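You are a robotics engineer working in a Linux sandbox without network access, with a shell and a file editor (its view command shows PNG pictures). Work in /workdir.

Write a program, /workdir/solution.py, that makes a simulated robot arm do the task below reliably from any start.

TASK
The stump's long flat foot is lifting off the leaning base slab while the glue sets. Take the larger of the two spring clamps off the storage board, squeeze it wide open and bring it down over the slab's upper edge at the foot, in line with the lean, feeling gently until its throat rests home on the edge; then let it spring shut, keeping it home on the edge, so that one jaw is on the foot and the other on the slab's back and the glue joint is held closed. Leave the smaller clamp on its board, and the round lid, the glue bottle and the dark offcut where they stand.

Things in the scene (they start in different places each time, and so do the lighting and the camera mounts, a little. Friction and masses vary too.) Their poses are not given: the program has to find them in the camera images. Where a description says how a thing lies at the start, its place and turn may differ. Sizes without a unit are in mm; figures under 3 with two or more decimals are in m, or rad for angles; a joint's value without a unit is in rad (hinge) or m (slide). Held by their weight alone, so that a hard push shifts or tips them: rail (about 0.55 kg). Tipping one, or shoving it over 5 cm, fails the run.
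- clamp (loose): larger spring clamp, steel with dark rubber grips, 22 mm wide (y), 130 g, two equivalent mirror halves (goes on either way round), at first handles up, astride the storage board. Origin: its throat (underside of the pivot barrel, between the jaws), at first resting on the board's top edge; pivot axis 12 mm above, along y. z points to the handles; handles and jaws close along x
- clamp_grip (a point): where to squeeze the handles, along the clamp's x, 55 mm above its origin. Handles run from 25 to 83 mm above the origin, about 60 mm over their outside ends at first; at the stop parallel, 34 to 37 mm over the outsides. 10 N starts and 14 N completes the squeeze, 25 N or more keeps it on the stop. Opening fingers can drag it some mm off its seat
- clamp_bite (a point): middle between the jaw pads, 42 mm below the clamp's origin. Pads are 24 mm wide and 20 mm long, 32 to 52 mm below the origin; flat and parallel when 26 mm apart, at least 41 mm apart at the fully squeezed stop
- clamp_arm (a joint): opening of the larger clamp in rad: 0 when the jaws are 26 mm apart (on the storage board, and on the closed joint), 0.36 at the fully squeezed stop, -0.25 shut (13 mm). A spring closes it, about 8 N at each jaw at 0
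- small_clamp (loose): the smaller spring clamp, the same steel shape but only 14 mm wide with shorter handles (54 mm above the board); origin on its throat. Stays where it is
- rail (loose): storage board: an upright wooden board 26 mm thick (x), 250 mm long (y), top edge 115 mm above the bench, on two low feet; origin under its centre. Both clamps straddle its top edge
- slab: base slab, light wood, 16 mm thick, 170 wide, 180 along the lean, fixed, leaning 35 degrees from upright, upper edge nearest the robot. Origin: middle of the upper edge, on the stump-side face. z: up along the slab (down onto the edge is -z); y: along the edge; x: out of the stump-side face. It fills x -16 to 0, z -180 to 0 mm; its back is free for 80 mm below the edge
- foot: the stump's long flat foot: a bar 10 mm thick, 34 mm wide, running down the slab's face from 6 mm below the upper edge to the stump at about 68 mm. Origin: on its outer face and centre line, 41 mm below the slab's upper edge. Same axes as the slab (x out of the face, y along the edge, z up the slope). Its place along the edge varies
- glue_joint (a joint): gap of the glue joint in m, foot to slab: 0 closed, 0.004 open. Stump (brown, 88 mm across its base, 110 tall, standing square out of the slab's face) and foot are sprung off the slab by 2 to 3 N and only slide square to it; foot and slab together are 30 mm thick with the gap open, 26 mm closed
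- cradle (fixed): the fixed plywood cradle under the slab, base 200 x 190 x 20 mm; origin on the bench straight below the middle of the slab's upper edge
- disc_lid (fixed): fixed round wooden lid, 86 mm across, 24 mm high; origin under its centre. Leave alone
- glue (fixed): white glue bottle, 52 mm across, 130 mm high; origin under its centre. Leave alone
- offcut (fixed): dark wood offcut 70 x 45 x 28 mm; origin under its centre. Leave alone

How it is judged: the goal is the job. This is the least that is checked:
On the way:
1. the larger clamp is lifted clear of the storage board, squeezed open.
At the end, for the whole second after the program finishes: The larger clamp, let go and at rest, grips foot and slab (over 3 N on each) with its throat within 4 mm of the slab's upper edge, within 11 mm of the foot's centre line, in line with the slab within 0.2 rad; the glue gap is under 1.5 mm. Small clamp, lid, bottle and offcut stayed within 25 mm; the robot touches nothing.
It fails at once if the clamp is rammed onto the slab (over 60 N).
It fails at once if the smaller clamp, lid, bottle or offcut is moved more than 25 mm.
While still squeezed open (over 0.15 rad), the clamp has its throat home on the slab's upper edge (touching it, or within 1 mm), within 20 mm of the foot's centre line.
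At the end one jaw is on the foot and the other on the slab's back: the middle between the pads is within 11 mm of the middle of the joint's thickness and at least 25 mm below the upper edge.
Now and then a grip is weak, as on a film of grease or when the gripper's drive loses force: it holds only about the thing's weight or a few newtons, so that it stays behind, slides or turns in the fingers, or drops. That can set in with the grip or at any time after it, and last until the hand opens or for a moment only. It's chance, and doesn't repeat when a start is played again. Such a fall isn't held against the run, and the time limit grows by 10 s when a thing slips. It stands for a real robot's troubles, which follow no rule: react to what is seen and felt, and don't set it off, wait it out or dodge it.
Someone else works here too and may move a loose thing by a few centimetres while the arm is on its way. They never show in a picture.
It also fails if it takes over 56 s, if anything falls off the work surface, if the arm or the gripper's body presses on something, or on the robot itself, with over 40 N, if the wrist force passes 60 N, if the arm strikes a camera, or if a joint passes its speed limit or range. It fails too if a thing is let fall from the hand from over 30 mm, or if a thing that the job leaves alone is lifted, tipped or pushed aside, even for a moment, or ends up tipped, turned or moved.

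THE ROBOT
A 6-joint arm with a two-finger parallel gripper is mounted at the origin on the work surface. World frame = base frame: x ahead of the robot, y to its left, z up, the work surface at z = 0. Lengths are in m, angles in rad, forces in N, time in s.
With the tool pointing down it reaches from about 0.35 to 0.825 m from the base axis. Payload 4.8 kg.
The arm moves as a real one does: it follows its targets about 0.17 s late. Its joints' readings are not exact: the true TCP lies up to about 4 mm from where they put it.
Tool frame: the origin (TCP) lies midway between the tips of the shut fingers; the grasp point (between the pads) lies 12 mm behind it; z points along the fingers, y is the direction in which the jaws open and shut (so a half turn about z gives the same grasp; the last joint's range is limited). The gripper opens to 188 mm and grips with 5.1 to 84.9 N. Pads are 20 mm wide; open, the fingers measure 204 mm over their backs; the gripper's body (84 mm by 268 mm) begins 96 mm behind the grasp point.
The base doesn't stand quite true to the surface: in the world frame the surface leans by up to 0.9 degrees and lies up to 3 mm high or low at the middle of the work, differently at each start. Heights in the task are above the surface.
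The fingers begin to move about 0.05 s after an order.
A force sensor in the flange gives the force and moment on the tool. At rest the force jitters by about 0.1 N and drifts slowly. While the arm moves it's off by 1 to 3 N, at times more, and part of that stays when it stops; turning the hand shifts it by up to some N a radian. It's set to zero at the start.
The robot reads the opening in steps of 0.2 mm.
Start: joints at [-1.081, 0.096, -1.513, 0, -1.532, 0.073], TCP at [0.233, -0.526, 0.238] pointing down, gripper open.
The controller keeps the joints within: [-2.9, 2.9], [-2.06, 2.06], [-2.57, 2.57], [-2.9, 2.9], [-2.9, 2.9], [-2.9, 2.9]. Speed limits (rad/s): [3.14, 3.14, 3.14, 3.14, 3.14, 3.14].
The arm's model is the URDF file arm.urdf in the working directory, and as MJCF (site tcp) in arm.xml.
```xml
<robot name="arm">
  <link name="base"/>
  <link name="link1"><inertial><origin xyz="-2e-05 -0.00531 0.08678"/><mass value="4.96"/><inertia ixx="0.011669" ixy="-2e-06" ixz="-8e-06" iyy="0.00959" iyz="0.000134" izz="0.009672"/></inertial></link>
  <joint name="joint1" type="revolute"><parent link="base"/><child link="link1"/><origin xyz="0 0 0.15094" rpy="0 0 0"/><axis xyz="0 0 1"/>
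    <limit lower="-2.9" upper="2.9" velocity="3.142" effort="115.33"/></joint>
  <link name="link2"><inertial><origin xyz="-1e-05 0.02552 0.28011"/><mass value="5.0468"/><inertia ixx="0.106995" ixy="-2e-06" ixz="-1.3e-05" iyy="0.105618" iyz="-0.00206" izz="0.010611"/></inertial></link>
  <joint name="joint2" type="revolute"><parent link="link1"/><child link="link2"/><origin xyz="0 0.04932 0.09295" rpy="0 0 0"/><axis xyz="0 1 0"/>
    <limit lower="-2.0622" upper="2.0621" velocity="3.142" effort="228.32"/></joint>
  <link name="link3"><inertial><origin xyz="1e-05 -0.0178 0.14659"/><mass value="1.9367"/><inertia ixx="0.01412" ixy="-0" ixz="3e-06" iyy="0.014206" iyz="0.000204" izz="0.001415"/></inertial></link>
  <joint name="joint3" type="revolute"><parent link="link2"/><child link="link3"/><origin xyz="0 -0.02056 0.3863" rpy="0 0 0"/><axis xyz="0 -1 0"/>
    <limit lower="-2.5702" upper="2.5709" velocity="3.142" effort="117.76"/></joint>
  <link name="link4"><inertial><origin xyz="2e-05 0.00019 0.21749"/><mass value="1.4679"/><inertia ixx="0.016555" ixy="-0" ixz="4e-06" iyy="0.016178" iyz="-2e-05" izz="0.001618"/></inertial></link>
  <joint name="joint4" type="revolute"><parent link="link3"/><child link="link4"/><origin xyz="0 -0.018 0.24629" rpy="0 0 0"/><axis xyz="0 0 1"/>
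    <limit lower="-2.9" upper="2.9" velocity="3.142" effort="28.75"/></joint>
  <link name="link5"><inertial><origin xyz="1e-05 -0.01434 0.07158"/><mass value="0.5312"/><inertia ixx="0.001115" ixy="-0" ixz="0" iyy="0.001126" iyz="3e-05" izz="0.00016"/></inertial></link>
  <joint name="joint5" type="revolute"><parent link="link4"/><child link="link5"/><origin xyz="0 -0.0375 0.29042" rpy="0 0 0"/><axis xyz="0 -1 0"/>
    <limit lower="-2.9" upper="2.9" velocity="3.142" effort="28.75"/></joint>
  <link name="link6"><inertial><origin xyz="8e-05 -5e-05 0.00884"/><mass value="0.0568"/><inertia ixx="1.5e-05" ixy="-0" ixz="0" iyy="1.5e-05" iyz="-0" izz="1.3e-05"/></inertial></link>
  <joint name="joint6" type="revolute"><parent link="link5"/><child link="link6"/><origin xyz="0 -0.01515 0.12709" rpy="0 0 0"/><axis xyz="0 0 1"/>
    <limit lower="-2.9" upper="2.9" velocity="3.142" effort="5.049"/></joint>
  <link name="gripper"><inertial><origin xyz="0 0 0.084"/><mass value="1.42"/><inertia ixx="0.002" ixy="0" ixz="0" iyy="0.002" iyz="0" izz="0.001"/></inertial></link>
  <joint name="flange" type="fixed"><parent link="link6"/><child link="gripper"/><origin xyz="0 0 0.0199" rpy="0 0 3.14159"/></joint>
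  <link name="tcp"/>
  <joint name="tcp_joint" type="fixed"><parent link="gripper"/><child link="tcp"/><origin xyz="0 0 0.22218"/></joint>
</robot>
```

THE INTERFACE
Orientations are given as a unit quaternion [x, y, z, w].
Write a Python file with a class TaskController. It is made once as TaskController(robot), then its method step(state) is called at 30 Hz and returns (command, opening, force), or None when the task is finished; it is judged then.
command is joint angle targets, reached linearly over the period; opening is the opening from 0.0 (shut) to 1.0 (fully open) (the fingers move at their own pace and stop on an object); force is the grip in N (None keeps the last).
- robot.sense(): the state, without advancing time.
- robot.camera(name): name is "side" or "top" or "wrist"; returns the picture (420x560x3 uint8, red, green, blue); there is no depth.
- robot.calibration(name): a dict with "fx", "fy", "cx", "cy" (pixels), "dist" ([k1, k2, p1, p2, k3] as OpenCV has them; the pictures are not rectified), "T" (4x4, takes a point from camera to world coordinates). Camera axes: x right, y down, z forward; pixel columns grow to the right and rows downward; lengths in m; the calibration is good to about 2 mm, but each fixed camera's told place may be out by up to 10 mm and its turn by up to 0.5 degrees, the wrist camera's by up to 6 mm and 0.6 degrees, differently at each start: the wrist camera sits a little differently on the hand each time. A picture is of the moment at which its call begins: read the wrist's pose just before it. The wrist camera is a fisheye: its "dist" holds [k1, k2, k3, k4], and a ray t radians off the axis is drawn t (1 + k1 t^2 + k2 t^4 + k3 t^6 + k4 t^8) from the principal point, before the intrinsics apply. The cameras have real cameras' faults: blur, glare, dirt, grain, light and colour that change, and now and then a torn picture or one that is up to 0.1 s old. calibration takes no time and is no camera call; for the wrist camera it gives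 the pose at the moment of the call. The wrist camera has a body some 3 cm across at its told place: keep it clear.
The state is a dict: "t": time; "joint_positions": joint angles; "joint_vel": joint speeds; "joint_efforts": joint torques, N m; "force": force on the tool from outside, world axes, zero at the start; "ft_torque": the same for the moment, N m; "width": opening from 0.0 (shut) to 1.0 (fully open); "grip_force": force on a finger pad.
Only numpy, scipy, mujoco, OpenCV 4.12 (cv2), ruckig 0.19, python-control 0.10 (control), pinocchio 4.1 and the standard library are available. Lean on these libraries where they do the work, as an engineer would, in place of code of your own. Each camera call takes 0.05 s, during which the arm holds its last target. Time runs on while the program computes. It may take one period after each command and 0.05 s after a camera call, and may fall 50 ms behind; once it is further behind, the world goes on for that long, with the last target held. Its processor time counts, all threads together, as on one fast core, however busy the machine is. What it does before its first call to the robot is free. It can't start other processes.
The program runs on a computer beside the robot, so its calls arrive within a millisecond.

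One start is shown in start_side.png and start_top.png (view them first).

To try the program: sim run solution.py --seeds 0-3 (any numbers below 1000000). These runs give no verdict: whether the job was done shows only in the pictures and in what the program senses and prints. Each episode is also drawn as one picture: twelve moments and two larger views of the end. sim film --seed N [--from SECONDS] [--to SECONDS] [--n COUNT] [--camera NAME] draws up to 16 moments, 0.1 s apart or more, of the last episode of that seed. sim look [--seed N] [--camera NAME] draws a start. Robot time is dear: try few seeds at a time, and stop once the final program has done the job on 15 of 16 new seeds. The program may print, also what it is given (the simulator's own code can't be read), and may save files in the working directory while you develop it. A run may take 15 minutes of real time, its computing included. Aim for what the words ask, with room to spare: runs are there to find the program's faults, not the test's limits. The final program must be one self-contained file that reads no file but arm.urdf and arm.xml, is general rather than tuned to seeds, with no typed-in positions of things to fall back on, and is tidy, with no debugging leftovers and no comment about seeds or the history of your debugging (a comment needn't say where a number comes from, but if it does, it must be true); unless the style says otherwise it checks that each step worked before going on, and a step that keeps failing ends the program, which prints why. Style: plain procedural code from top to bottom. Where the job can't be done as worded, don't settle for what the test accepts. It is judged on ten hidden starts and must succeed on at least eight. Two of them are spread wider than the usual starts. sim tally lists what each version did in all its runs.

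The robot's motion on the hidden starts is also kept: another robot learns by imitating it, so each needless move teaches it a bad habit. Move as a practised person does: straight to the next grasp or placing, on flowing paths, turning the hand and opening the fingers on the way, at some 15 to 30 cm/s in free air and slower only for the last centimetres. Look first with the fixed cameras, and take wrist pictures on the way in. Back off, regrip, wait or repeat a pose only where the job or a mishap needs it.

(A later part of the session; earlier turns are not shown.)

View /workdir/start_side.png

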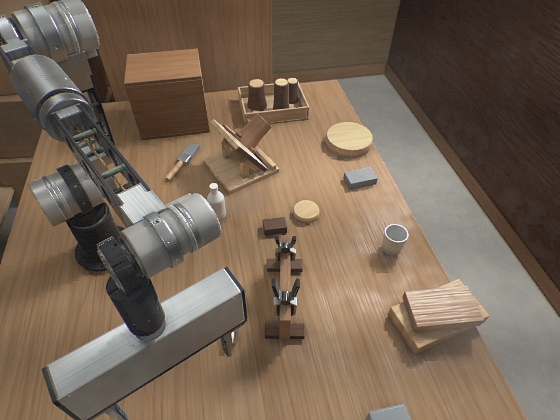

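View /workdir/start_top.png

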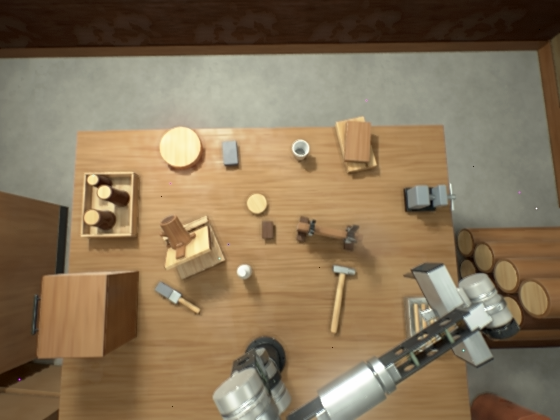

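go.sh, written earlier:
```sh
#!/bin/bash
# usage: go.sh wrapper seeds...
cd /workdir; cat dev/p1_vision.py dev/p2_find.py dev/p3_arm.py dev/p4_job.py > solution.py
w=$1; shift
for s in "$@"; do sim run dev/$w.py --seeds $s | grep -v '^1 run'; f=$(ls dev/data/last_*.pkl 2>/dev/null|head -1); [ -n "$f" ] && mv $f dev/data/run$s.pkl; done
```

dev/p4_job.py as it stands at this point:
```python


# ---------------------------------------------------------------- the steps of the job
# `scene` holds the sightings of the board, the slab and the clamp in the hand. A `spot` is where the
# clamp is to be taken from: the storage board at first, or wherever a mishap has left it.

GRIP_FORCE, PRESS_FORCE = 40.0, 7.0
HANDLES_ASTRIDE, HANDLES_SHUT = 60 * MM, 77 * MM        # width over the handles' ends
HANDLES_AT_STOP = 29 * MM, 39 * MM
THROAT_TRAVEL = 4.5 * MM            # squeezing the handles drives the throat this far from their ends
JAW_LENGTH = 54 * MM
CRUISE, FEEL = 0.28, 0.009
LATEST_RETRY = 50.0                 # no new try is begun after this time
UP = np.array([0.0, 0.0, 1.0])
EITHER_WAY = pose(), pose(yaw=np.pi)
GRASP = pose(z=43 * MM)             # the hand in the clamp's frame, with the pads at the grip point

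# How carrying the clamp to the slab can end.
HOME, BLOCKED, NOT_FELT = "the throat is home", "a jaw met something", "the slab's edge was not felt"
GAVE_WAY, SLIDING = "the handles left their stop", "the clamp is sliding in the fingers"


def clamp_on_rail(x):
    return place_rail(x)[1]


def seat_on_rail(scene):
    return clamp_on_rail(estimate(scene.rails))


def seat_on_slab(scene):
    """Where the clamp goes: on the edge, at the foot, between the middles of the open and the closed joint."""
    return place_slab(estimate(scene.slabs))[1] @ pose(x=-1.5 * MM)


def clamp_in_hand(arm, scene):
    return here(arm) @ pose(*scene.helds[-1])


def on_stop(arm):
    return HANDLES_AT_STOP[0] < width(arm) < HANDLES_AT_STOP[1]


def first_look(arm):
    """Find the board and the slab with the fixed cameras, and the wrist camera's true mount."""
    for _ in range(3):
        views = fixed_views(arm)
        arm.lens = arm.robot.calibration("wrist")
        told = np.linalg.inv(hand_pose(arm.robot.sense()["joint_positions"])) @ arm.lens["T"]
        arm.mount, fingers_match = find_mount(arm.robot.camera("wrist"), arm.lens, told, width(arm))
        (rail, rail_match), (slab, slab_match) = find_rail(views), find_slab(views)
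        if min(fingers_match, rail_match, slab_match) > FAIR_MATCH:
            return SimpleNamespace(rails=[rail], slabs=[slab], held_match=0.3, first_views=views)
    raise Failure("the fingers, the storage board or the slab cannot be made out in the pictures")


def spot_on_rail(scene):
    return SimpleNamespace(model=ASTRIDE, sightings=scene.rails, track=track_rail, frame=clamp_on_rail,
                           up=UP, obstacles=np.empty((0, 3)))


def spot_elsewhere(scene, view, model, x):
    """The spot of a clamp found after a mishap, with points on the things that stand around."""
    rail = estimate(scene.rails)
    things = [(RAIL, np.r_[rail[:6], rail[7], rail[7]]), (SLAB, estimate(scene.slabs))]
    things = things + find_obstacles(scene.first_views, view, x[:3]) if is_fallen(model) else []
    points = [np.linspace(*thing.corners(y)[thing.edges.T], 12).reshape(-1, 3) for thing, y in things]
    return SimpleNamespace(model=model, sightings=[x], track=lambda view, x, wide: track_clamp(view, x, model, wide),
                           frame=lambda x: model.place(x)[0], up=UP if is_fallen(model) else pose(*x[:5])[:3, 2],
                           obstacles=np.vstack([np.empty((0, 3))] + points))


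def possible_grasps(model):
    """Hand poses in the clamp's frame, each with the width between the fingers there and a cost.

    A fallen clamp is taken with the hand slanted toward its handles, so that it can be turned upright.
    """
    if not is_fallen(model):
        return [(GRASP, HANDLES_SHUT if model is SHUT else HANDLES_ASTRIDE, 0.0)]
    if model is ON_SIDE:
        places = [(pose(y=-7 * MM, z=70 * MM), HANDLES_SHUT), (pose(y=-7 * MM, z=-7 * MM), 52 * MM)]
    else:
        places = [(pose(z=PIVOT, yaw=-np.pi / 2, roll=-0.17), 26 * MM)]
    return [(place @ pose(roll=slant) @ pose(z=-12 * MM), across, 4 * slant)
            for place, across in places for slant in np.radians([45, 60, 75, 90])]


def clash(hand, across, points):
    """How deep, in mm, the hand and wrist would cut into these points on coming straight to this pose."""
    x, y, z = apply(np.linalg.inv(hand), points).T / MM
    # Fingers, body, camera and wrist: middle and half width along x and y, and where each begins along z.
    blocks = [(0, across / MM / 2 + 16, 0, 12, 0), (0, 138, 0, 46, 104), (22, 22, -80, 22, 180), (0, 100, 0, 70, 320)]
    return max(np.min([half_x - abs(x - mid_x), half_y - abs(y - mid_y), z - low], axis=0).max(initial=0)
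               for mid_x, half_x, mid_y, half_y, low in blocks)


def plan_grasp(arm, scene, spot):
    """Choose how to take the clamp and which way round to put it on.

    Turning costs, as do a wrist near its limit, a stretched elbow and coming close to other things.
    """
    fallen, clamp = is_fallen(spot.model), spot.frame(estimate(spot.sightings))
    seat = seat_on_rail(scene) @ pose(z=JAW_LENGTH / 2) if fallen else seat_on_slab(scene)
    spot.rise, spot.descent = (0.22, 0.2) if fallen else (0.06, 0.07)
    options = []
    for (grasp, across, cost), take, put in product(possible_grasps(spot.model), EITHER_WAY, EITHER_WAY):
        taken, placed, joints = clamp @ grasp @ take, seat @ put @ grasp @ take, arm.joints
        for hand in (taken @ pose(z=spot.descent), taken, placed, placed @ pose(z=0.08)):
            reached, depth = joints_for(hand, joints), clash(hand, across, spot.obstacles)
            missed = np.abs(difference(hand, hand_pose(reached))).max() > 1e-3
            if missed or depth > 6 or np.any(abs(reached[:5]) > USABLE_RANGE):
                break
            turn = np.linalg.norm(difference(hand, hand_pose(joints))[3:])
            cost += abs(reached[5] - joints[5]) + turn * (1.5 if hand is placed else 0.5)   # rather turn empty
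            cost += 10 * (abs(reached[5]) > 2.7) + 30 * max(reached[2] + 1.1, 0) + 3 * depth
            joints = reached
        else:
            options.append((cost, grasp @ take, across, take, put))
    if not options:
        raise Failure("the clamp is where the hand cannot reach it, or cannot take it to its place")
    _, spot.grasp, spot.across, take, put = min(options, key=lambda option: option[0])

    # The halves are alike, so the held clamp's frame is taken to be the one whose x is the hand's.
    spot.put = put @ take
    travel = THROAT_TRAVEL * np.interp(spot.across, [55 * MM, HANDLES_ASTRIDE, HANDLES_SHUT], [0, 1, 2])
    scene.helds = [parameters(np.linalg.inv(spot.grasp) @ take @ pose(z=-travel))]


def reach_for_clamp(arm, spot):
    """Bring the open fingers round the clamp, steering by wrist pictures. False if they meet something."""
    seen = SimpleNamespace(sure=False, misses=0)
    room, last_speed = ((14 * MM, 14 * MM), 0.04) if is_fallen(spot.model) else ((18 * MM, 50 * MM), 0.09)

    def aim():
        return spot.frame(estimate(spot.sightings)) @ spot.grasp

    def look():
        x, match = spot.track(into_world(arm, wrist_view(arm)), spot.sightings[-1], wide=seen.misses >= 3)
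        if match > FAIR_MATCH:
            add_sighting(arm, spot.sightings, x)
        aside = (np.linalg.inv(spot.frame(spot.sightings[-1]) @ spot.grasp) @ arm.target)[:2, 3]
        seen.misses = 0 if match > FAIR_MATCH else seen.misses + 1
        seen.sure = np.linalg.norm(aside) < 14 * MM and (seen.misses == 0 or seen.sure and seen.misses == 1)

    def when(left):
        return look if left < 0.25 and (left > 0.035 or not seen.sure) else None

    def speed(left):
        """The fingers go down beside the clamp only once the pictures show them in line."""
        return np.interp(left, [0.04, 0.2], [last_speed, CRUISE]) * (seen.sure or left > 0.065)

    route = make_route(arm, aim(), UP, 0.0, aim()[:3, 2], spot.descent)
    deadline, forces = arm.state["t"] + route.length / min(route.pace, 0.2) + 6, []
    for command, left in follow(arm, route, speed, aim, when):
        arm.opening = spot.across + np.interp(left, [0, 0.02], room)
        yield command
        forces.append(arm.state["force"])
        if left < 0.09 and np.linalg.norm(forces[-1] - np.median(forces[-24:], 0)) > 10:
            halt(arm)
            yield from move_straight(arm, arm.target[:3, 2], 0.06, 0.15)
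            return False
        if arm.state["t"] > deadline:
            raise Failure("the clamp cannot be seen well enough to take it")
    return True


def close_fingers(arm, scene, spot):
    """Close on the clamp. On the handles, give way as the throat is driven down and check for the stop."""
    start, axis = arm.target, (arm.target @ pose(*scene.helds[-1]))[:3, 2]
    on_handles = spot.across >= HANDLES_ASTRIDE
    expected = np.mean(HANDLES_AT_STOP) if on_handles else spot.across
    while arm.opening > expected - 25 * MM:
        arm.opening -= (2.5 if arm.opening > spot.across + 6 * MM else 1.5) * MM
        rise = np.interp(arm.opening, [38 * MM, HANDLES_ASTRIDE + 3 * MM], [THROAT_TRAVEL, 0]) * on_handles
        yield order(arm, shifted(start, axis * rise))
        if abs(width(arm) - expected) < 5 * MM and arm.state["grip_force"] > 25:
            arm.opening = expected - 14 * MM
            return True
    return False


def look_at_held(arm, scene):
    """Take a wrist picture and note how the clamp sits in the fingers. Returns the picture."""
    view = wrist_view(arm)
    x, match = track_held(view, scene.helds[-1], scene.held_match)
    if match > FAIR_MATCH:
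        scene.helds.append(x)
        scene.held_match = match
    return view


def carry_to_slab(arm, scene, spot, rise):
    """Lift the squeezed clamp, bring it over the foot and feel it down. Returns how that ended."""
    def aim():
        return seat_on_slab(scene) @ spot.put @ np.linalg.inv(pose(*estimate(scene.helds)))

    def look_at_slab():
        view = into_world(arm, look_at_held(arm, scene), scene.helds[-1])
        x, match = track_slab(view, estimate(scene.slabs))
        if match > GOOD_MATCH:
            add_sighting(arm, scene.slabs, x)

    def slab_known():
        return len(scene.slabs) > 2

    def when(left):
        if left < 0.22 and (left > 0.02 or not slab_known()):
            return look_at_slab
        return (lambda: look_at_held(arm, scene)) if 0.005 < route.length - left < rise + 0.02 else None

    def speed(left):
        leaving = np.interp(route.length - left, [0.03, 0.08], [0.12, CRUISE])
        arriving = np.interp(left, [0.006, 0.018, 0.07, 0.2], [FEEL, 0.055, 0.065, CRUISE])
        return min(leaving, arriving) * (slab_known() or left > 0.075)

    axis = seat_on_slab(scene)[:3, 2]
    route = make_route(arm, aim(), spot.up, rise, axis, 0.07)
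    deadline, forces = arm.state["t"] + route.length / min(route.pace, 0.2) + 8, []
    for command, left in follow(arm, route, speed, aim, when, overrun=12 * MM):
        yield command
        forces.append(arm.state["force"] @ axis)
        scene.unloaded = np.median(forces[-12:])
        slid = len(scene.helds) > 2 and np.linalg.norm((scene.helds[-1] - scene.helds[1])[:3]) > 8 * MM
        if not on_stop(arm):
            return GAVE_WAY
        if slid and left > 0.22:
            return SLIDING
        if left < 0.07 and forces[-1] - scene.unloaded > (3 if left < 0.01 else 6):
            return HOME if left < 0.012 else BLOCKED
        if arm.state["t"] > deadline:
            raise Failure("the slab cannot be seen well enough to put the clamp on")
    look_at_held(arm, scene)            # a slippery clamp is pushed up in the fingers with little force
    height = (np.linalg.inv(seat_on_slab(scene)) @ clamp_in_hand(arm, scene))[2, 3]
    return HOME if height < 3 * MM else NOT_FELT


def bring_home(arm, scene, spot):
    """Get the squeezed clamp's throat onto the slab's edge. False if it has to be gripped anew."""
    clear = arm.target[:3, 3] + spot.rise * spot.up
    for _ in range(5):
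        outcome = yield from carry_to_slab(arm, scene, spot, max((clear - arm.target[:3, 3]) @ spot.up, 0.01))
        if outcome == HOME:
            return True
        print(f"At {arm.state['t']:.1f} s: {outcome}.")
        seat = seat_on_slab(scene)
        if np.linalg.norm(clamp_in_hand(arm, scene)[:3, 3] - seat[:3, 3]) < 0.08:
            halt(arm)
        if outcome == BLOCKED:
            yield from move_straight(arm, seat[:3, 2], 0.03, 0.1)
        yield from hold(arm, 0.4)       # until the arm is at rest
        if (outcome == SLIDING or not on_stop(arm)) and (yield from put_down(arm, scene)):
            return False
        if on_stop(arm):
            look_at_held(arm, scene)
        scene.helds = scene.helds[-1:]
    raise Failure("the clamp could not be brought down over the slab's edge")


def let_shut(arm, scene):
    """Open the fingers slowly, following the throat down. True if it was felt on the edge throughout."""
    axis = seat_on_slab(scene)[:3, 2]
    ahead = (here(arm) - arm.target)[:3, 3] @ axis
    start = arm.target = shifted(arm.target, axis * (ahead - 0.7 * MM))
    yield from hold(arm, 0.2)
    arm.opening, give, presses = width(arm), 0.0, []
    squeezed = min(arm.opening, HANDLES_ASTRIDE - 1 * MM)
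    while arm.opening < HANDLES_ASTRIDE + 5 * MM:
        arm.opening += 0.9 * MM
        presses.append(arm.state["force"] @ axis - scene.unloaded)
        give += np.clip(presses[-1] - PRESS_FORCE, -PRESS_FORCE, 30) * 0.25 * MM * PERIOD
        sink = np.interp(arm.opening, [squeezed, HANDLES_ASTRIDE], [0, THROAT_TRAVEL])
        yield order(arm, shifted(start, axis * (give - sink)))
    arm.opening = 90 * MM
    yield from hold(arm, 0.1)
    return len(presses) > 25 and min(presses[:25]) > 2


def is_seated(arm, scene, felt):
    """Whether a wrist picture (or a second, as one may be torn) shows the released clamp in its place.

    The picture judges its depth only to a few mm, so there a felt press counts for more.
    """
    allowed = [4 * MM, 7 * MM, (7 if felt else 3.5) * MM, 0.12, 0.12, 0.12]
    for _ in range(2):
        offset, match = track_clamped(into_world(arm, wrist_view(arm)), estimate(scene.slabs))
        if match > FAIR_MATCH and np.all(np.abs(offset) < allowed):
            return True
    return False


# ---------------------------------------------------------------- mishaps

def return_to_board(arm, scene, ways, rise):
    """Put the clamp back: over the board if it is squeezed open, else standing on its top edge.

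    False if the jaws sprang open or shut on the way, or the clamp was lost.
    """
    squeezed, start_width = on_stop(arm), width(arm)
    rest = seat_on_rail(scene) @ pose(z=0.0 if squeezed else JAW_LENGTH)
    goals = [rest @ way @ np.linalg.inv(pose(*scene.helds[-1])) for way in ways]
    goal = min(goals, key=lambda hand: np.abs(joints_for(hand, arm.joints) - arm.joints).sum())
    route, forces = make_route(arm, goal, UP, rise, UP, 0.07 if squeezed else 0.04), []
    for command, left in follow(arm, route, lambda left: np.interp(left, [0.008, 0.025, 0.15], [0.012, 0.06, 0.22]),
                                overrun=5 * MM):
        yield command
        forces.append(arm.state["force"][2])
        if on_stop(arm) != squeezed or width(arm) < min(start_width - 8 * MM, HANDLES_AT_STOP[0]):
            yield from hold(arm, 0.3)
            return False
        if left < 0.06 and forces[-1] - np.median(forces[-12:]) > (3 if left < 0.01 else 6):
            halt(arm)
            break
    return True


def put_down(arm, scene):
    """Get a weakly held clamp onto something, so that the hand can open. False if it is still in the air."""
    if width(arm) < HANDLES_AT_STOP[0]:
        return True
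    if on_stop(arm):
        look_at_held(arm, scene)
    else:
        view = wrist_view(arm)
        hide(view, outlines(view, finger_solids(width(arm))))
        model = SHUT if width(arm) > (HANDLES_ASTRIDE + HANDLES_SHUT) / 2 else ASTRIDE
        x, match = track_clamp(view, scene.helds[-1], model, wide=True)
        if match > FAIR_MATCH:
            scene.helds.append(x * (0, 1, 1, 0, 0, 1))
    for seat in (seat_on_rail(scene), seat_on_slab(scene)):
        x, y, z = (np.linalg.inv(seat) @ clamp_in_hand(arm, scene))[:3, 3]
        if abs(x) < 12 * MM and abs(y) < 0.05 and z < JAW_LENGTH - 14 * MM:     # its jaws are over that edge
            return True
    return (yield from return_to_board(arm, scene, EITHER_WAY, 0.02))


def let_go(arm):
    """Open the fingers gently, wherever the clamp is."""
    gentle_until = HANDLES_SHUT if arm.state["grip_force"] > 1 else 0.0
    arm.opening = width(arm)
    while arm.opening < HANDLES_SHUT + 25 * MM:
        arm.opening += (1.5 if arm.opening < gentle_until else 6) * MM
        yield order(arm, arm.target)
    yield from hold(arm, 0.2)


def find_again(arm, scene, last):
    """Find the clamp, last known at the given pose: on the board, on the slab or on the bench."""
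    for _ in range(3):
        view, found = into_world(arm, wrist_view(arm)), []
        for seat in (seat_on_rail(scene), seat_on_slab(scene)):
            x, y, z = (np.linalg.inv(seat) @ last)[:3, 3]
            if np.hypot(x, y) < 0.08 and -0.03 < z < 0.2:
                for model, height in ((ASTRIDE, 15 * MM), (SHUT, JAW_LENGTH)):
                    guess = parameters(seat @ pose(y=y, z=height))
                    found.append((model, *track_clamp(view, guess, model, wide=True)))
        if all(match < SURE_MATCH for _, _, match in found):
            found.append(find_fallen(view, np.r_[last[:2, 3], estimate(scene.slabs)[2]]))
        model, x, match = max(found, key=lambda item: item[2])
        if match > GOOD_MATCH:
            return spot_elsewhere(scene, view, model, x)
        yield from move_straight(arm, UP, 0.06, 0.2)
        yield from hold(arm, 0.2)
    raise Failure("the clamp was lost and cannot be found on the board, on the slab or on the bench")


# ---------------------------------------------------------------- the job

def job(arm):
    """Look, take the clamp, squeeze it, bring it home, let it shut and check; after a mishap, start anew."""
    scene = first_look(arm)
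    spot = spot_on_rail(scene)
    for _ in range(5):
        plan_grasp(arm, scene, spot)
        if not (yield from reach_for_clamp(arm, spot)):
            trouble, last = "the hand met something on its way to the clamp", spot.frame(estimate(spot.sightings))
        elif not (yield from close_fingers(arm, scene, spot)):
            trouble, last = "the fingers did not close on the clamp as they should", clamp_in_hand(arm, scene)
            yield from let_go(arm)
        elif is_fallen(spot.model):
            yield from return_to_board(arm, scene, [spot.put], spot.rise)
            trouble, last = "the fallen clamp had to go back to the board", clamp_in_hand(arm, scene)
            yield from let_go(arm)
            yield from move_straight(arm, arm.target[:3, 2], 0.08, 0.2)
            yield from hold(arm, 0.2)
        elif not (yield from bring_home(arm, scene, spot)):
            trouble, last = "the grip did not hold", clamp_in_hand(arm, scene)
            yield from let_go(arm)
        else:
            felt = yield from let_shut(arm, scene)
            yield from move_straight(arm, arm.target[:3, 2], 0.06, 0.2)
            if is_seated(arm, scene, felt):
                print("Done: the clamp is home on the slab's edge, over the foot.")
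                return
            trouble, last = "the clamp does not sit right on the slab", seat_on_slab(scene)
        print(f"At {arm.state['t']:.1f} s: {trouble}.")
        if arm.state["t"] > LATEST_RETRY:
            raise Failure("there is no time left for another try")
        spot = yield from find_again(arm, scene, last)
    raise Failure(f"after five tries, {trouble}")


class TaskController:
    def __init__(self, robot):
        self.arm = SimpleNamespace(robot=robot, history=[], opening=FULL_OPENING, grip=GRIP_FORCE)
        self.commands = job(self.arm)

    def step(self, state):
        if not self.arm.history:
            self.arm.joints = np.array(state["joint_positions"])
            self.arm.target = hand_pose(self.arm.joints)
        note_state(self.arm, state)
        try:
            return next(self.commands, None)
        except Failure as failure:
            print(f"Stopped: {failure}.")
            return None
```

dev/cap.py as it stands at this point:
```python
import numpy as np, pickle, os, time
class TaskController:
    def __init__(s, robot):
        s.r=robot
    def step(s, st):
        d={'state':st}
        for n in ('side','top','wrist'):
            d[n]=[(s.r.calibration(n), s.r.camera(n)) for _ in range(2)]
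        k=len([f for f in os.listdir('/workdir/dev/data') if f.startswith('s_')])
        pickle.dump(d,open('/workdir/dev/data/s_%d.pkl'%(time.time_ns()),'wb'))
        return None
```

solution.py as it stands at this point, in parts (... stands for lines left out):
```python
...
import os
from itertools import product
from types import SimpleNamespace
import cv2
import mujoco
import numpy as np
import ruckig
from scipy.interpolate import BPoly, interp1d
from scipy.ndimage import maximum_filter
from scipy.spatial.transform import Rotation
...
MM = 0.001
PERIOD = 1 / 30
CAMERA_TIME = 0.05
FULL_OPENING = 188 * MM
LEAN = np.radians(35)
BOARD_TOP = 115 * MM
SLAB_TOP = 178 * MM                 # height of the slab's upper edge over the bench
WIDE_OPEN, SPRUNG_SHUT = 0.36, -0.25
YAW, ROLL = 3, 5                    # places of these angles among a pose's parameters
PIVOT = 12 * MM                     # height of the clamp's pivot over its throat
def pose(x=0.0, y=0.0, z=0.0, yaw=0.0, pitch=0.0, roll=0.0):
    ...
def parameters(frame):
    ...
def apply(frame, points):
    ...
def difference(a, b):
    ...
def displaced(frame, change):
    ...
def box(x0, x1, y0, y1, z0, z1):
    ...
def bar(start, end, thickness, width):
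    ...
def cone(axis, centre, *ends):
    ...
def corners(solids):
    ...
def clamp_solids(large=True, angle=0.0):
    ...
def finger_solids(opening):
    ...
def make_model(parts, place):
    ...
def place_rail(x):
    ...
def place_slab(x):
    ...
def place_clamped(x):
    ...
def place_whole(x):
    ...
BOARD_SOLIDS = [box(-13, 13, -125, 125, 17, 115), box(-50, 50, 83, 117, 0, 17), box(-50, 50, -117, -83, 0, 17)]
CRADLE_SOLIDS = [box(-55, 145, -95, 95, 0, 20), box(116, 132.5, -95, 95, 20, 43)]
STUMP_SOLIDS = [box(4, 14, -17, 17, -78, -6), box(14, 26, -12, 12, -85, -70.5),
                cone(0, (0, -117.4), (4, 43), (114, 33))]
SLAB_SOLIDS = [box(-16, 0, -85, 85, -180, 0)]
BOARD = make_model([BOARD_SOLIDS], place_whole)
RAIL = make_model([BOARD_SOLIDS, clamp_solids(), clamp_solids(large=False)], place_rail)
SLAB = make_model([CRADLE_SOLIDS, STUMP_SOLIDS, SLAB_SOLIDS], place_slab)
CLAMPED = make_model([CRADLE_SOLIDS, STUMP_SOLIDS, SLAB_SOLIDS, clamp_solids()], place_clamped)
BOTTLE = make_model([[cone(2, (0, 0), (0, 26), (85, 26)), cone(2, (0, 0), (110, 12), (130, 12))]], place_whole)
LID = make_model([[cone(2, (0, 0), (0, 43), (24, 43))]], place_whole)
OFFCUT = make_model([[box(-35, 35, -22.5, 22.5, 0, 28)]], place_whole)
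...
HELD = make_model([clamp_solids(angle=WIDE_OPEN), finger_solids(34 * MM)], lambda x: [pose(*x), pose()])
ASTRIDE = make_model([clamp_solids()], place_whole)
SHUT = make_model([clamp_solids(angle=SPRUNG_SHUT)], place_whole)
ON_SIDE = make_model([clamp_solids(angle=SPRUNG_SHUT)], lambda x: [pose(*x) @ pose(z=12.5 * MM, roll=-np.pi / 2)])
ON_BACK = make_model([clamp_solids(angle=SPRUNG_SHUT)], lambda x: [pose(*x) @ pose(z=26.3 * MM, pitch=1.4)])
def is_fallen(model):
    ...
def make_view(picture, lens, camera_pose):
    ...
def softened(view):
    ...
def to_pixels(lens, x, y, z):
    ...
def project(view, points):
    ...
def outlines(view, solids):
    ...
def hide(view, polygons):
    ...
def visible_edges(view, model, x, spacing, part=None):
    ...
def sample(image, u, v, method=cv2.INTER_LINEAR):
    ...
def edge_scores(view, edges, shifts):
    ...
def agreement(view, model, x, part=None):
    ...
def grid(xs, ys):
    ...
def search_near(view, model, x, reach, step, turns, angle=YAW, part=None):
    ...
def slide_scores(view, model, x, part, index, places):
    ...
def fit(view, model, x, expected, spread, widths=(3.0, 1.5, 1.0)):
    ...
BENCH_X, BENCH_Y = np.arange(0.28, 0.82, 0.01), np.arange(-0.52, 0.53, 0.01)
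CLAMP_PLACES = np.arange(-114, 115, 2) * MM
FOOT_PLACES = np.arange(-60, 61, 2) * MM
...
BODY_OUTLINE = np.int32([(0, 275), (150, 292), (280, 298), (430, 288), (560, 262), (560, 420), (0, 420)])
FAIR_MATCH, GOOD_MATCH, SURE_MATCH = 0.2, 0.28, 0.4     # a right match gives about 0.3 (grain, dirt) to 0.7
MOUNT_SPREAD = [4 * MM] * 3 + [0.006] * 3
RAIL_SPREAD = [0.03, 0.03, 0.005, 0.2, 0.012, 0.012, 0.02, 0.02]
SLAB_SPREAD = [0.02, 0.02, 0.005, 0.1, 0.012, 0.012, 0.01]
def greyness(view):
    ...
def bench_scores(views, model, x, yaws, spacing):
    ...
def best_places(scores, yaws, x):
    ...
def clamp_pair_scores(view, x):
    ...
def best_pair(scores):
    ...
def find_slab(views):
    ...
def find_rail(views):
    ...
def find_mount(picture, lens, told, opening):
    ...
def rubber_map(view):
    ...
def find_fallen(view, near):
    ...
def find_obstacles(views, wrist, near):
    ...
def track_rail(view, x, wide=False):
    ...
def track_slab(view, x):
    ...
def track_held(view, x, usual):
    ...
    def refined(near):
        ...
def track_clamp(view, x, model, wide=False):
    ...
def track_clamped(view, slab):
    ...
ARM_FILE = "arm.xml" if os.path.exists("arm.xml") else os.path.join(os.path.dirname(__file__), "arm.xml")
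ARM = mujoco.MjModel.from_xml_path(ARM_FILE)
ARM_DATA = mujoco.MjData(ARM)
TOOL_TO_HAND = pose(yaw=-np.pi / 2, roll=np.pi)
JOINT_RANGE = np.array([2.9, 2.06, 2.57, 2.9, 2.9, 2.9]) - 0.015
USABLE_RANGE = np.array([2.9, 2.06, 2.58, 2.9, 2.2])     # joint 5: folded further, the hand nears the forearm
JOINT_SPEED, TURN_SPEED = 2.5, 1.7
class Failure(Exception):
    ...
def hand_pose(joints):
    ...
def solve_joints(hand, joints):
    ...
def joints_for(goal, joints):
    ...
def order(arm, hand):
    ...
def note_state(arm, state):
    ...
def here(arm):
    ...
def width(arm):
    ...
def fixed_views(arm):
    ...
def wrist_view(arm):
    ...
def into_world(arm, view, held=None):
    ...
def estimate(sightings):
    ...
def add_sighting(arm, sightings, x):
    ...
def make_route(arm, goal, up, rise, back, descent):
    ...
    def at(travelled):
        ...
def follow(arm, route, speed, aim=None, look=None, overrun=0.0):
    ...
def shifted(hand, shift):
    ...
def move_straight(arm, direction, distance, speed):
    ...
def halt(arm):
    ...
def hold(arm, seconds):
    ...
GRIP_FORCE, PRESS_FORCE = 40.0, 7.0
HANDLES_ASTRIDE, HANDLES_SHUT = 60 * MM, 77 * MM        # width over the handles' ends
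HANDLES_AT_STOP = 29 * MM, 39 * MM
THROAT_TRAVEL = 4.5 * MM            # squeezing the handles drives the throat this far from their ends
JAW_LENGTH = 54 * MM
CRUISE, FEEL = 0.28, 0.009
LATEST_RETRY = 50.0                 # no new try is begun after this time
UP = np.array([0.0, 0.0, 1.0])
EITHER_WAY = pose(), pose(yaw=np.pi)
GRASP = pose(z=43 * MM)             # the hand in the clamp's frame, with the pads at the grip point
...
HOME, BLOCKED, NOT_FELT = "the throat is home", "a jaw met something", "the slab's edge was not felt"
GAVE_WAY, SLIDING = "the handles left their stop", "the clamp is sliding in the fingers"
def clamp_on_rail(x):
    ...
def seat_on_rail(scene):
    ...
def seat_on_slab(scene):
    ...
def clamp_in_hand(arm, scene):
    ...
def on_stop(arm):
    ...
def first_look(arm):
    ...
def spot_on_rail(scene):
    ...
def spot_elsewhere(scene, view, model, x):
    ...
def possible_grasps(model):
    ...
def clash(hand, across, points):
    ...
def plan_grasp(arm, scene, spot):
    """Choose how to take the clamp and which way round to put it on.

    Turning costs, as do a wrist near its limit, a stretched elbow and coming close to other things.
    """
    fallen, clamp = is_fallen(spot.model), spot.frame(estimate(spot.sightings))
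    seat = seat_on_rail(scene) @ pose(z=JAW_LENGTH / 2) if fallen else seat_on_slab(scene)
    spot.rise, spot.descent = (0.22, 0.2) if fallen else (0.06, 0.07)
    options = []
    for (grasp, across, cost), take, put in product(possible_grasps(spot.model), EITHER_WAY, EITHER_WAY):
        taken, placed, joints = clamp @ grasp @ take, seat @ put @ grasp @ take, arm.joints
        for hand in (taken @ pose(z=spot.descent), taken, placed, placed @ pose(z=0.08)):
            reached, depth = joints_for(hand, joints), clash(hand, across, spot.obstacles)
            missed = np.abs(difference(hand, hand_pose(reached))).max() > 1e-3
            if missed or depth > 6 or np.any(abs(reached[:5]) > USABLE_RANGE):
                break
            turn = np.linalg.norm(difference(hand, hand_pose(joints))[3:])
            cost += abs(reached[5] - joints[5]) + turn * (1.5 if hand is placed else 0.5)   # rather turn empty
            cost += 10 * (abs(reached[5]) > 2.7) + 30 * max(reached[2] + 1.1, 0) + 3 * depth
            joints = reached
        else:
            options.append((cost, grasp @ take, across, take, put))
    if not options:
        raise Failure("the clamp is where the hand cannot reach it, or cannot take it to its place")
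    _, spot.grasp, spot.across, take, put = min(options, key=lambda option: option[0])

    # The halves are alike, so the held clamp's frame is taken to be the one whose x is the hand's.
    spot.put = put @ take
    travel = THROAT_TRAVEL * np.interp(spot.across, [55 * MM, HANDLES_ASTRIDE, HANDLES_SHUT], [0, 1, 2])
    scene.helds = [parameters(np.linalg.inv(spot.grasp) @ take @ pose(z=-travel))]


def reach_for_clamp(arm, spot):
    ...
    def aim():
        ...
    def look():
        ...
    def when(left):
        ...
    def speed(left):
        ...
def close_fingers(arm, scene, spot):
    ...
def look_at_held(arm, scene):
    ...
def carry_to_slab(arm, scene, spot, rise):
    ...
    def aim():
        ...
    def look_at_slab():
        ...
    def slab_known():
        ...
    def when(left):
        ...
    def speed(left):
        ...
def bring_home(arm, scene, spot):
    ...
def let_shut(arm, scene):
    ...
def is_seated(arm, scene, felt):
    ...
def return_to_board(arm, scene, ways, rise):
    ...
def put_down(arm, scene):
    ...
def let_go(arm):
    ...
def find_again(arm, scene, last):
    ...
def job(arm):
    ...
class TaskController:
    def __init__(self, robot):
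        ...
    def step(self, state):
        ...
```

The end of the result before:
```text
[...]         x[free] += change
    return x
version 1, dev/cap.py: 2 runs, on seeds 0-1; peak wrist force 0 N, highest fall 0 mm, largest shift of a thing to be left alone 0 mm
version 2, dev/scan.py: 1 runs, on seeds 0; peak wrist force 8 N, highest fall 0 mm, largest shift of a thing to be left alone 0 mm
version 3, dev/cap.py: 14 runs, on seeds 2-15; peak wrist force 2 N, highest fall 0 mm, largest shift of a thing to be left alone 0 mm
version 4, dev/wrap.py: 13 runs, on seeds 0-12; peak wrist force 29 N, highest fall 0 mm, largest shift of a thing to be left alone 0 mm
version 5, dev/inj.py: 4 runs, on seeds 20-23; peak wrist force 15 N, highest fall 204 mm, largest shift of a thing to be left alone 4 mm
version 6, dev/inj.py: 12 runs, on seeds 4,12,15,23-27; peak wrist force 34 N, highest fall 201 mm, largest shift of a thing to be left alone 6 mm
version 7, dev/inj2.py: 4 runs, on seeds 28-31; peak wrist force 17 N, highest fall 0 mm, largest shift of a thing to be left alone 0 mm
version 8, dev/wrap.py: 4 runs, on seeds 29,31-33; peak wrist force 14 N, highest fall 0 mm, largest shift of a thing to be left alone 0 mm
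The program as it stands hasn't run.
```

```bash
cd /workdir && export OMP_NUM_THREADS=1 && sed -n 318,345p dev/p4_job.py >/dev/null; grep -n "def reach_for_clamp" -A22 dev/p4_job.py; cat > dev/t8.py <<'E'
import sys;sys.path.insert(0,'/workdir');from solution import *
from scipy.spatial import cKDTree
rng=np.random.default_rng(1);q0=np.array([-1.081,0.096,-1.513,0,-1.532,0.073]);res=[];fails=[]
def P(solids,T):
    m=make_model([solids],place_whole);return apply(T,np.linspace(*m.corners(np.zeros(6))[m.edges.T],30).reshape(-1,3))
cl=P(clamp_solids(angle=WIDE_OPEN),pose())[::3]
for it in range(250):
    sg=rng.choice([-1,1])
    rail=np.array([rng.uniform(.37,.70),sg*rng.uniform(.05,.38),0,rng.uniform(-1.1,1.1),0,0,.05,-.05]);rail[6:]*=rng.choice([-1,1])
    slab=np.array([rng.uniform(.36,.68),-sg*rng.uniform(.08,.37),0,rng.uniform(-.7,.7),0,0,rng.uniform(-.03,.03)])
    if np.hypot(*slab[:2])<.41 or np.linalg.norm(rail[:2]-slab[:2])<.28 or np.hypot(*clamp_on_rail(rail)[:2,3])>.82:continue
    arm=SimpleNamespace(joints=q0.copy(),target=hand_pose(q0),opening=.1,grip=40,state={'t':0});scene=SimpleNamespace(rails=[rail],slabs=[slab]);spot=spot_on_rail(scene)
    plan_grasp(arm,scene,spot)
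    g1=clamp_on_rail(rail)@spot.grasp;g2=seat_on_slab(scene)@spot.put@np.linalg.inv(pose(*scene.helds[0]))
    b,_,s=place_rail(rail);c,f,sl=place_slab(slab)
    T=[cKDTree(p) for p in (P(BOARD_SOLIDS,b),P(clamp_solids(large=False),s),P(SLAB_SOLIDS,sl),P(STUMP_SOLIDS,f))]
    # approach: fingers
    r=make_route(arm,g1,UP,0,UP,.07);ap=[9]*4
    fi=P(finger_solids(.1),pose())[::5]
    for d in np.arange(0,r.length-.07,.01):
        p=apply(r.at(d),fi);ap=[min(a,t.query(p)[0].min()) for a,t in zip(ap,T)]
    arm.joints=joints_for(g1,q0);arm.target=g1
    r=make_route(arm,g2,UP,spot.rise,g2[:3,2],.07);clr=[9]*4;at=[0]*4
    for d in np.arange(0.075,r.length-.075,.005):
        p=apply(r.at(d)@pose(*scene.helds[0]),cl)
        for k,t in enumerate(T):
            v=t.query(p)[0].min()
            if v<clr[k]:clr[k]=v;at[k]=d if k<2 else r.length-d
    res.append((*clr,*at,*ap,np.linalg.norm(difference(g2,g1)[3:]),r.length))
res=np.array(res);np.set_printoptions(precision=3,suppress=True,linewidth=200);print('board small slab stump | at | approach | turn len');print(np.percentile(res,[0,5,25,50,95,100],axis=0))
print(res[np.argsort(res[:,:4].min(1))[:8]])
E
python3 dev/t8.py; python3 - <<'E'
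import pickle,glob,numpy as np
import os
print(sorted(os.listdir('/workdir/dev/data'))[:80] if os.path.isdir('/workdir/dev/data') else os.listdir('/workdir'))
E
```

```text
129:def reach_for_clamp(arm, spot):
130-    """Bring the open fingers round the clamp, steering by wrist pictures. False if they meet something."""
131-    seen = SimpleNamespace(sure=False, misses=0)
132-    room, last_speed = ((14 * MM, 14 * MM), 0.04) if is_fallen(spot.model) else ((18 * MM, 50 * MM), 0.09)
133-
134-    def aim():
135-        return spot.frame(estimate(spot.sightings)) @ spot.grasp
136-
137-    def look():
138-        x, match = spot.track(into_world(arm, wrist_view(arm)), spot.sightings[-1], wide=seen.misses >= 3)
139-        if match > FAIR_MATCH:
140-            add_sighting(arm, spot.sightings, x)
141-        aside = (np.linalg.inv(spot.frame(spot.sightings[-1]) @ spot.grasp) @ arm.target)[:2, 3]
142-        seen.misses = 0 if match > FAIR_MATCH else seen.misses + 1
143-        seen.sure = np.linalg.norm(aside) < 14 * MM and (seen.misses == 0 or seen.sure and seen.misses == 1)
144-
145-    def when(left):
146-        return look if left < 0.25 and (left > 0.035 or not seen.sure) else None
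147-
148-    def speed(left):
149-        """The fingers go down beside the clamp only once the pictures show them in line."""
150-        return np.interp(left, [0.04, 0.2], [last_speed, CRUISE]) * (seen.sure or left > 0.065)
151-
board small slab stump | at | approach | turn len
[[0.022 0.008 0.028 0.033 0.075 0.075 0.075 0.075 0.12  0.107 0.103 0.107 0.611 0.428]
 [0.023 0.018 0.028 0.034 0.075 0.075 0.075 0.075 0.12  0.108 0.111 0.114 0.614 0.522]
 [0.023 0.03  0.029 0.034 0.075 0.075 0.076 0.076 0.122 0.109 0.138 0.16  0.667 0.601]
 [0.024 0.059 0.03  0.036 0.075 0.16  0.077 0.077 0.124 0.11  0.217 0.239 0.859 0.677]
 [0.024 0.084 0.032 0.038 0.075 0.18  0.08  0.08  0.128 0.113 0.544 0.614 2.391 0.896]
 [0.024 0.085 0.033 0.038 0.075 0.185 0.08  0.08  0.129 0.114 0.664 0.707 2.894 1.05 ]]
[[0.024 0.008 0.032 0.038 0.075 0.16  0.08  0.08  0.128 0.109 0.147 0.191 2.526 1.05 ]
 [0.024 0.012 0.029 0.034 0.075 0.16  0.076 0.076 0.128 0.112 0.56  0.504 2.132 0.901]
 [0.024 0.012 0.028 0.034 0.075 0.16  0.075 0.075 0.122 0.109 0.645 0.645 2.592 0.945]
 [0.024 0.013 0.03  0.035 0.075 0.165 0.077 0.077 0.124 0.109 0.109 0.114 0.793 0.907]
 [0.024 0.014 0.03  0.035 0.075 0.165 0.077 0.077 0.123 0.109 0.181 0.212 0.624 0.897]
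 [0.024 0.014 0.032 0.038 0.075 0.16  0.08  0.08  0.12  0.107 0.527 0.582 2.894 0.85 ]
 [0.024 0.014 0.031 0.036 0.075 0.165 0.078 0.078 0.124 0.108 0.178 0.212 0.686 0.883]
 [0.024 0.015 0.029 0.035 0.075 0.165 0.076 0.076 0.127 0.109 0.113 0.111 2.197 0.806]]
['run0.pkl', 'run1.pkl', 'run10.pkl', 'run11.pkl', 'run12.pkl', 'run15.pkl', 'run2.pkl', 'run20.pkl', 'run21.pkl', 'run22.pkl', 'run23.pkl', 'run24.pkl', 'run25.pkl', 'run26.pkl', 'run27.pkl', 'run28.pkl', 'run29.pkl', 'run3.pkl', 'run30.pkl', 'run31.pkl', 'run32.pkl', 'run33.pkl', 'run4.pkl', 'run5.pkl', 'run6.pkl', 'run7.pkl', 'run8.pkl', 'run9.pkl', 'scan0.pkl', 'start0.pkl', 'start1.pkl', 'start10.pkl', 'start11.pkl', 'start12.pkl', 'start13.pkl', 'start14.pkl', 'start15.pkl', 'start2.pkl', 'start3.pkl', 'start4.pkl', 'start5.pkl', 'start6.pkl', 'start7.pkl', 'start8.pkl', 'start9.pkl']
```

```bash
cd /workdir && export OMP_NUM_THREADS=1 && sed -i 's/(0.22, 0.2) if fallen else (0.06, 0.07)/(0.22, 0.2) if fallen else (0.085, 0.07)/' dev/p4_job.py && cat dev/p1_vision.py dev/p2_find.py dev/p3_arm.py dev/p4_job.py > solution.py && python3 dev/t8.py | head -8; python3 dev/t7.py; cat dev/go.sh; cat dev/p2_find.py
```

```text
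board small slab stump | at | approach | turn len
[[0.025 0.029 0.028 0.034 0.075 0.075 0.075 0.075 0.12  0.107 0.103 0.107 0.611 0.447]
 [0.025 0.038 0.028 0.034 0.075 0.075 0.075 0.075 0.12  0.108 0.111 0.114 0.614 0.545]
 [0.025 0.048 0.029 0.035 0.075 0.075 0.076 0.076 0.122 0.109 0.138 0.16  0.667 0.623]
 [0.025 0.071 0.031 0.036 0.075 0.17  0.078 0.078 0.124 0.11  0.217 0.239 0.859 0.7  ]
 [0.025 0.081 0.032 0.038 0.075 0.195 0.08  0.08  0.128 0.113 0.544 0.614 2.391 0.92 ]
 [0.025 0.081 0.033 0.038 0.075 0.2   0.08  0.08  0.129 0.114 0.664 0.707 2.894 1.074]]
[[0.025 0.057 0.029 0.035 0.075 0.2   0.076 0.076 0.127 0.111 0.122 0.129 0.696 0.611]
211 []
[[ 0.     0.001  0.611  7.017  0.246]
 [ 0.     0.009  0.615  7.483  0.608]
 [ 0.     0.026  0.819  8.433  1.676]
 [ 0.     0.027  2.291 10.167  2.548]
 [ 0.005  0.029  2.855 10.867  2.682]]
#!/bin/bash
# usage: go.sh wrapper seeds...
cd /workdir; cat dev/p1_vision.py dev/p2_find.py dev/p3_arm.py dev/p4_job.py > solution.py
w=$1; shift
for s in "$@"; do sim run dev/$w.py --seeds $s | grep -v '^1 run'; f=$(ls dev/data/last_*.pkl 2>/dev/null|head -1); [ -n "$f" ] && mv $f dev/data/run$s.pkl; done


# ---------------------------------------------------------------- finding the things

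BENCH_X, BENCH_Y = np.arange(0.28, 0.82, 0.01), np.arange(-0.52, 0.53, 0.01)
CLAMP_PLACES = np.arange(-114, 115, 2) * MM
FOOT_PLACES = np.arange(-60, 61, 2) * MM
# The part of the wrist picture that the gripper's body fills.
BODY_OUTLINE = np.int32([(0, 275), (150, 292), (280, 298), (430, 288), (560, 262), (560, 420), (0, 420)])
FAIR_MATCH, GOOD_MATCH, SURE_MATCH = 0.2, 0.28, 0.4     # a right match gives about 0.3 (grain, dirt) to 0.7
MOUNT_SPREAD = [4 * MM] * 3 + [0.006] * 3
RAIL_SPREAD = [0.03, 0.03, 0.005, 0.2, 0.012, 0.012, 0.02, 0.02]
SLAB_SPREAD = [0.02, 0.02, 0.005, 0.1, 0.012, 0.012, 0.01]


def greyness(view):
    """How much each pixel's surroundings look like the clamps' dark grey among the wood, 0 to 1."""
    light, red, green = cv2.split(cv2.GaussianBlur(view.colour, (0, 0), 1.0))
    grey = -(red + green) / (light + 0.3) * np.clip(1.6 - light, 0, 1)
    return cv2.dilate(np.clip(4 * (grey - cv2.blur(grey, (21, 21))), 0, 1), np.ones((5, 5)))


def bench_scores(views, model, x, yaws, spacing):
    """Edge agreement for every yaw and every place on the bench, summed over the views."""
    middle = np.array([BENCH_X.mean(), BENCH_Y.mean(), 0.0])
    shifts = grid(BENCH_X, BENCH_Y) - middle
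    scores = np.zeros((len(yaws), len(BENCH_X), len(BENCH_Y)))
    for number, view in enumerate(views):
        soft = softened(view)
        for k, yaw in enumerate(yaws):
            edges = visible_edges(view, model, np.r_[middle, yaw, x[4:]], spacing)
            layer = edge_scores(soft, edges, shifts).reshape(len(BENCH_X), -1)
            scores[k] += maximum_filter(layer, 3) if number else layer      # the cameras disagree a little
    return scores


def best_places(scores, yaws, x):
    """Parameters of the few best separate peaks that come near the highest one."""
    peaks = np.argwhere((scores == maximum_filter(scores, 5)) & (scores > 0.75 * scores.max()))
    peaks = peaks[np.argsort(-scores[tuple(peaks.T)])[:3]]
    return [np.r_[BENCH_X[i], BENCH_Y[j], 0.0, yaws[k], x[4:]] for k, i, j in peaks]


def clamp_pair_scores(view, x):
    """Agreement for every place of the larger (rows) and the smaller clamp (columns) on the board."""
    large = slide_scores(view, RAIL, x, 1, 6, CLAMP_PLACES)
    small = slide_scores(view, RAIL, x, 2, 7, CLAMP_PLACES)
    return large[:, None] + small - (np.abs(CLAMP_PLACES[:, None] - CLAMP_PLACES) < 35 * MM)


def best_pair(scores):
    return CLAMP_PLACES[list(np.unravel_index(scores.argmax(), scores.shape))]


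def find_slab(views):
    """The slab's parameters from the fixed cameras, and their agreement with the pictures."""
    yaws, found = np.radians(np.arange(-80, 81, 8)), []
    for x in best_places(bench_scores(views, SLAB, np.zeros(7), yaws, 12), yaws, np.zeros(7)):
        fits = []
        for view in views:
            near = search_near(view, SLAB, x, 20 * MM, 4 * MM, (-0.05, 0, 0.05))
            near[6] = FOOT_PLACES[slide_scores(view, SLAB, near, 1, 6, FOOT_PLACES).argmax()]
            fits.append(fit(view, SLAB, near, near, [0.01, 0.01, 0, 0.05, 0, 0, 0.01], (1.5, 1.0)))
        found.append((np.mean(fits, 0), np.mean([agreement(v, SLAB, f) for v, f in zip(views, fits)])))
    return max(found, key=lambda item: item[1])


def find_rail(views):
    """The board's and its clamps' parameters from the fixed cameras, and their agreement."""
    yaws, found = np.radians(np.arange(-90, 90, 7.5)), []
    scores = bench_scores(views, BOARD, np.zeros(6), yaws, 8)
    pivots = grid(BENCH_X, BENCH_Y) + (0, 0, BOARD_TOP + PIVOT)
    grey = np.sqrt(np.prod([sample(greyness(v), *project(v, pivots).T.reshape(2, len(BENCH_X), -1))
                            for v in views], 0))
    for k, yaw in enumerate(yaws):                      # a clamp is expected on each half of the board
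        halves = [np.max([np.roll(grey, (round(d * np.sin(yaw)), round(-d * np.cos(yaw))), (0, 1))
                          for d in side * np.arange(2, 12)], 0) for side in (1, -1)]
        scores[k] += 0.7 * np.sqrt(halves[0] * halves[1])
    for x in best_places(scores, yaws, np.r_[np.zeros(6), 0.06, -0.06]):
        fits = [np.r_[search_near(view, BOARD, x[:6], 20 * MM, 4 * MM, (-0.1, -0.05, 0, 0.05, 0.1)), x[6:]]
                for view in views]
        pair = best_pair(sum(maximum_filter(clamp_pair_scores(v, f), 3) for v, f in zip(views, fits)))
        for view, near in zip(views, fits):
            near[6:8] = pair
            near[:] = fit(view, RAIL, near, near, [0.01, 0.01, 0, 0.05, 0, 0, 0.005, 0.005], (1.5, 1.0))
        found.append((np.mean(fits, 0), np.mean([agreement(v, RAIL, f) for v, f in zip(views, fits)])))
    return max(found, key=lambda item: item[1])


def find_mount(picture, lens, told, opening):
    """The wrist camera's true pose on the hand, from where it sees the fingers, and the agreement."""
    view = make_view(picture, lens, told)
    hide(view, [BODY_OUTLINE])
    about_camera = pose(*told[:3, 3])
    fingers = make_model([finger_solids(opening)], lambda x: [about_camera @ pose(*x) @ np.linalg.inv(about_camera)])
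    x = np.zeros(6)
    shifts = np.vstack([grid(*[np.arange(-9, 9.1) * MM] * 2) + (0, 0, z * MM) for z in range(-6, 7, 2)])
    x[:3] = shifts[edge_scores(view, visible_edges(view, fingers, x, 3), shifts).argmax()]
    x = fit(view, fingers, x, np.zeros(6), MOUNT_SPREAD, (1.5, 1.0, 1.0))
    return np.linalg.inv(fingers.place(x)[0]) @ told, agreement(view, fingers, x)


def rubber_map(view):
    """The pixels that are dark and colourless like the clamp's grips; shadows on wood stay brown."""
    rgb = cv2.blur(view.picture, (3, 3)).astype(np.float32) + 3
    light, usable = rgb.sum(2), view.clear > 0
    brown = (rgb[:, :, 0] - rgb[:, :, 2]) / light
    return np.float32(usable & (brown < 0.5 * np.median(brown[usable])) & (light < 0.7 * np.median(light[usable])))


def find_fallen(view, near):
    """The clamp lying on the bench around a place: its model, its parameters and the agreement."""
    rubber, found = rubber_map(view), []
    places = grid(*[np.arange(-0.28, 0.281, 0.01)] * 2) + near
    blobs = sample(cv2.GaussianBlur(rubber, (0, 0), 8), *project(view, places + (0, 0, 0.02)).T.reshape(2, 57, 57))
    blobs *= np.hypot(*places.T[:2]).reshape(57, 57) > 0.2                  # not the robot's own base
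    peaks = np.flatnonzero((blobs == maximum_filter(blobs, 9)) & (blobs > 0.05))
    handles = np.linspace([(24, 0, 40), (-24, 0, 40)], [(34, 0, 70), (-34, 0, 70)], 5).reshape(-1, 3) * MM
    for peak, model in product(peaks[np.argsort(-blobs.flat[peaks])[:3]], (ON_SIDE, ON_BACK)):
        for half in np.radians(np.arange(0, 360, 10)).reshape(2, -1):      # its two ends are much alike
            x = search_near(softened(view), model, np.r_[places[peak], 0, 0, 0], 80 * MM, 5 * MM, half)
            x, match = track_clamp(view, x, model)
            pixels = project(view, apply(model.place(x)[0], handles))
            share = sample(cv2.dilate(rubber, np.ones((5, 5))), *pixels.T[:, :, None]).mean()
            found.append((model, x, match * share * (1.0 if model is ON_SIDE else 0.85)))
    return max(found, key=lambda item: item[2], default=(None, None, 0.0))


def find_obstacles(views, wrist, near):
    """The bottle, the lid and the offcut as (model, parameters): by the wrist picture if near a place."""
    found = []
    for model, yaws in ((BOTTLE, [0.0]), (LID, [0.0]), (OFFCUT, np.radians(np.arange(0, 180, 10)))):
        x = search_near(wrist, model, np.r_[near, 0, 0, 0], 0.15, 4 * MM, yaws)
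        x = fit(wrist, model, x, x, [5 * MM, 5 * MM, 0, 0.1, 0, 0], (1.5, 1.0))
        if agreement(wrist, model, x) < 0.5:
            x = best_places(bench_scores(views, model, np.zeros(6), yaws, 4), yaws, np.zeros(6))[0]
        found.append((model, x))
    return found


# The trackers refine an estimate x in a wrist picture; they return the result and its agreement.

def track_rail(view, x, wide=False):
    """For the board and its clamps. A match that does not stand out from those around it counts as none."""
    near = search_near(view, RAIL, x, 52 * MM, 4 * MM, np.arange(-6, 7) * 0.08 if wide else (-0.1, 0, 0.1))

    # Either clamp may have been slid along the board, or the two may have been mistaken for each other.
    pairs = []
    for places, doubt in ((x[6:], 0.0), (x[:5:-1], 0.12)):
        slid = 2 * np.abs(CLAMP_PLACES - places[0])[:, None] + 6 * np.abs(CLAMP_PLACES - places[1])
        pairs.append(clamp_pair_scores(view, np.r_[near[:6], places]) - slid - doubt)
    near[6:] = best_pair(np.maximum(*pairs))
    near = fit(view, RAIL, near, np.r_[near[:2], 0, near[3], 0, 0, near[6:]], RAIL_SPREAD)

    shifts = grid(*[np.arange(-8, 9) * 4 * MM] * 2)
    scores = np.mean([edge_scores(view, visible_edges(view, RAIL, near, 4, part), shifts) for part in (0, 1)], 0)
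    match, rival = scores[len(shifts) // 2], scores[np.linalg.norm(shifts, axis=1) > 9 * MM].max()
    return near, match * (match > 1.35 * rival)


def track_slab(view, x):
    near = search_near(view, SLAB, x, 30 * MM, 3 * MM, [0])
    near = fit(view, SLAB, near, np.r_[near[:2], 0, near[3], 0, 0, x[6]], SLAB_SPREAD)
    return near, agreement(view, SLAB, near)


def track_held(view, x, usual):
    """For the squeezed clamp in the hand's frame, where it can only slide along the pads and turn on them.

    It is taken to have stayed where it was unless a slid or turned pose matches clearly better;
    turns are searched only if the agreement has fallen well below the usual one.
    """
    def refined(near):
        near = fit(view, HELD, near, near * (0, 1, 1, 0, 0, 1), [1 * MM, 5 * MM, 5 * MM, 0, 0, 0.05], (2.0, 1.0))
        return near, agreement(view, HELD, near, 0)

    stayed = refined(x)
    slid = refined(search_near(view, HELD, x, 36 * MM, 2 * MM, [0], ROLL, part=0))
    if stayed[1] > max(slid[1] - 0.04, 0.72 * usual) and abs(stayed[0][ROLL] - x[ROLL]) < 0.05:
        return stayed
    turned = refined(search_near(view, HELD, x, 50 * MM, 2 * MM, np.arange(-8, 9) * 0.1, ROLL, part=0))
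    return max(stayed, slid, turned, key=lambda item: item[1] + 0.04 * (item is stayed))


def track_clamp(view, x, model, wide=False):
    """For the clamp by itself, which turns most freely about the vertical if fallen, else about its x."""
    reach, turns = (45 * MM, np.arange(-7, 8) * 0.1) if wide else (24 * MM, (-0.1, 0, 0.1))
    near = search_near(view, model, x, reach, 3 * MM, turns, YAW if is_fallen(model) else ROLL)
    turning = [0.1, 0.1, 0.04] if is_fallen(model) else [0.02, 0.02, 0.1]
    near = fit(view, model, near, near, [5 * MM] * 3 + turning, (2.0, 1.5, 1.0))
    return near, agreement(view, model, near)


def track_clamped(view, slab):
    """For the released clamp on the slab; the result is its pose relative to the proper seat."""
    x = np.r_[search_near(view, SLAB, slab, 12 * MM, 3 * MM, [0]), np.zeros(6)]
    spread = [5 * MM] * 3 + [0.02, 0.01, 0.01, 2 * MM, 3 * MM, 8 * MM, 8 * MM, 0.05, 0.05, 0.1]
    x = fit(view, CLAMPED, x, x, spread, (3.0, 2.0, 1.5, 1.0))
    return x[7:], agreement(view, CLAMPED, x, 3)
```

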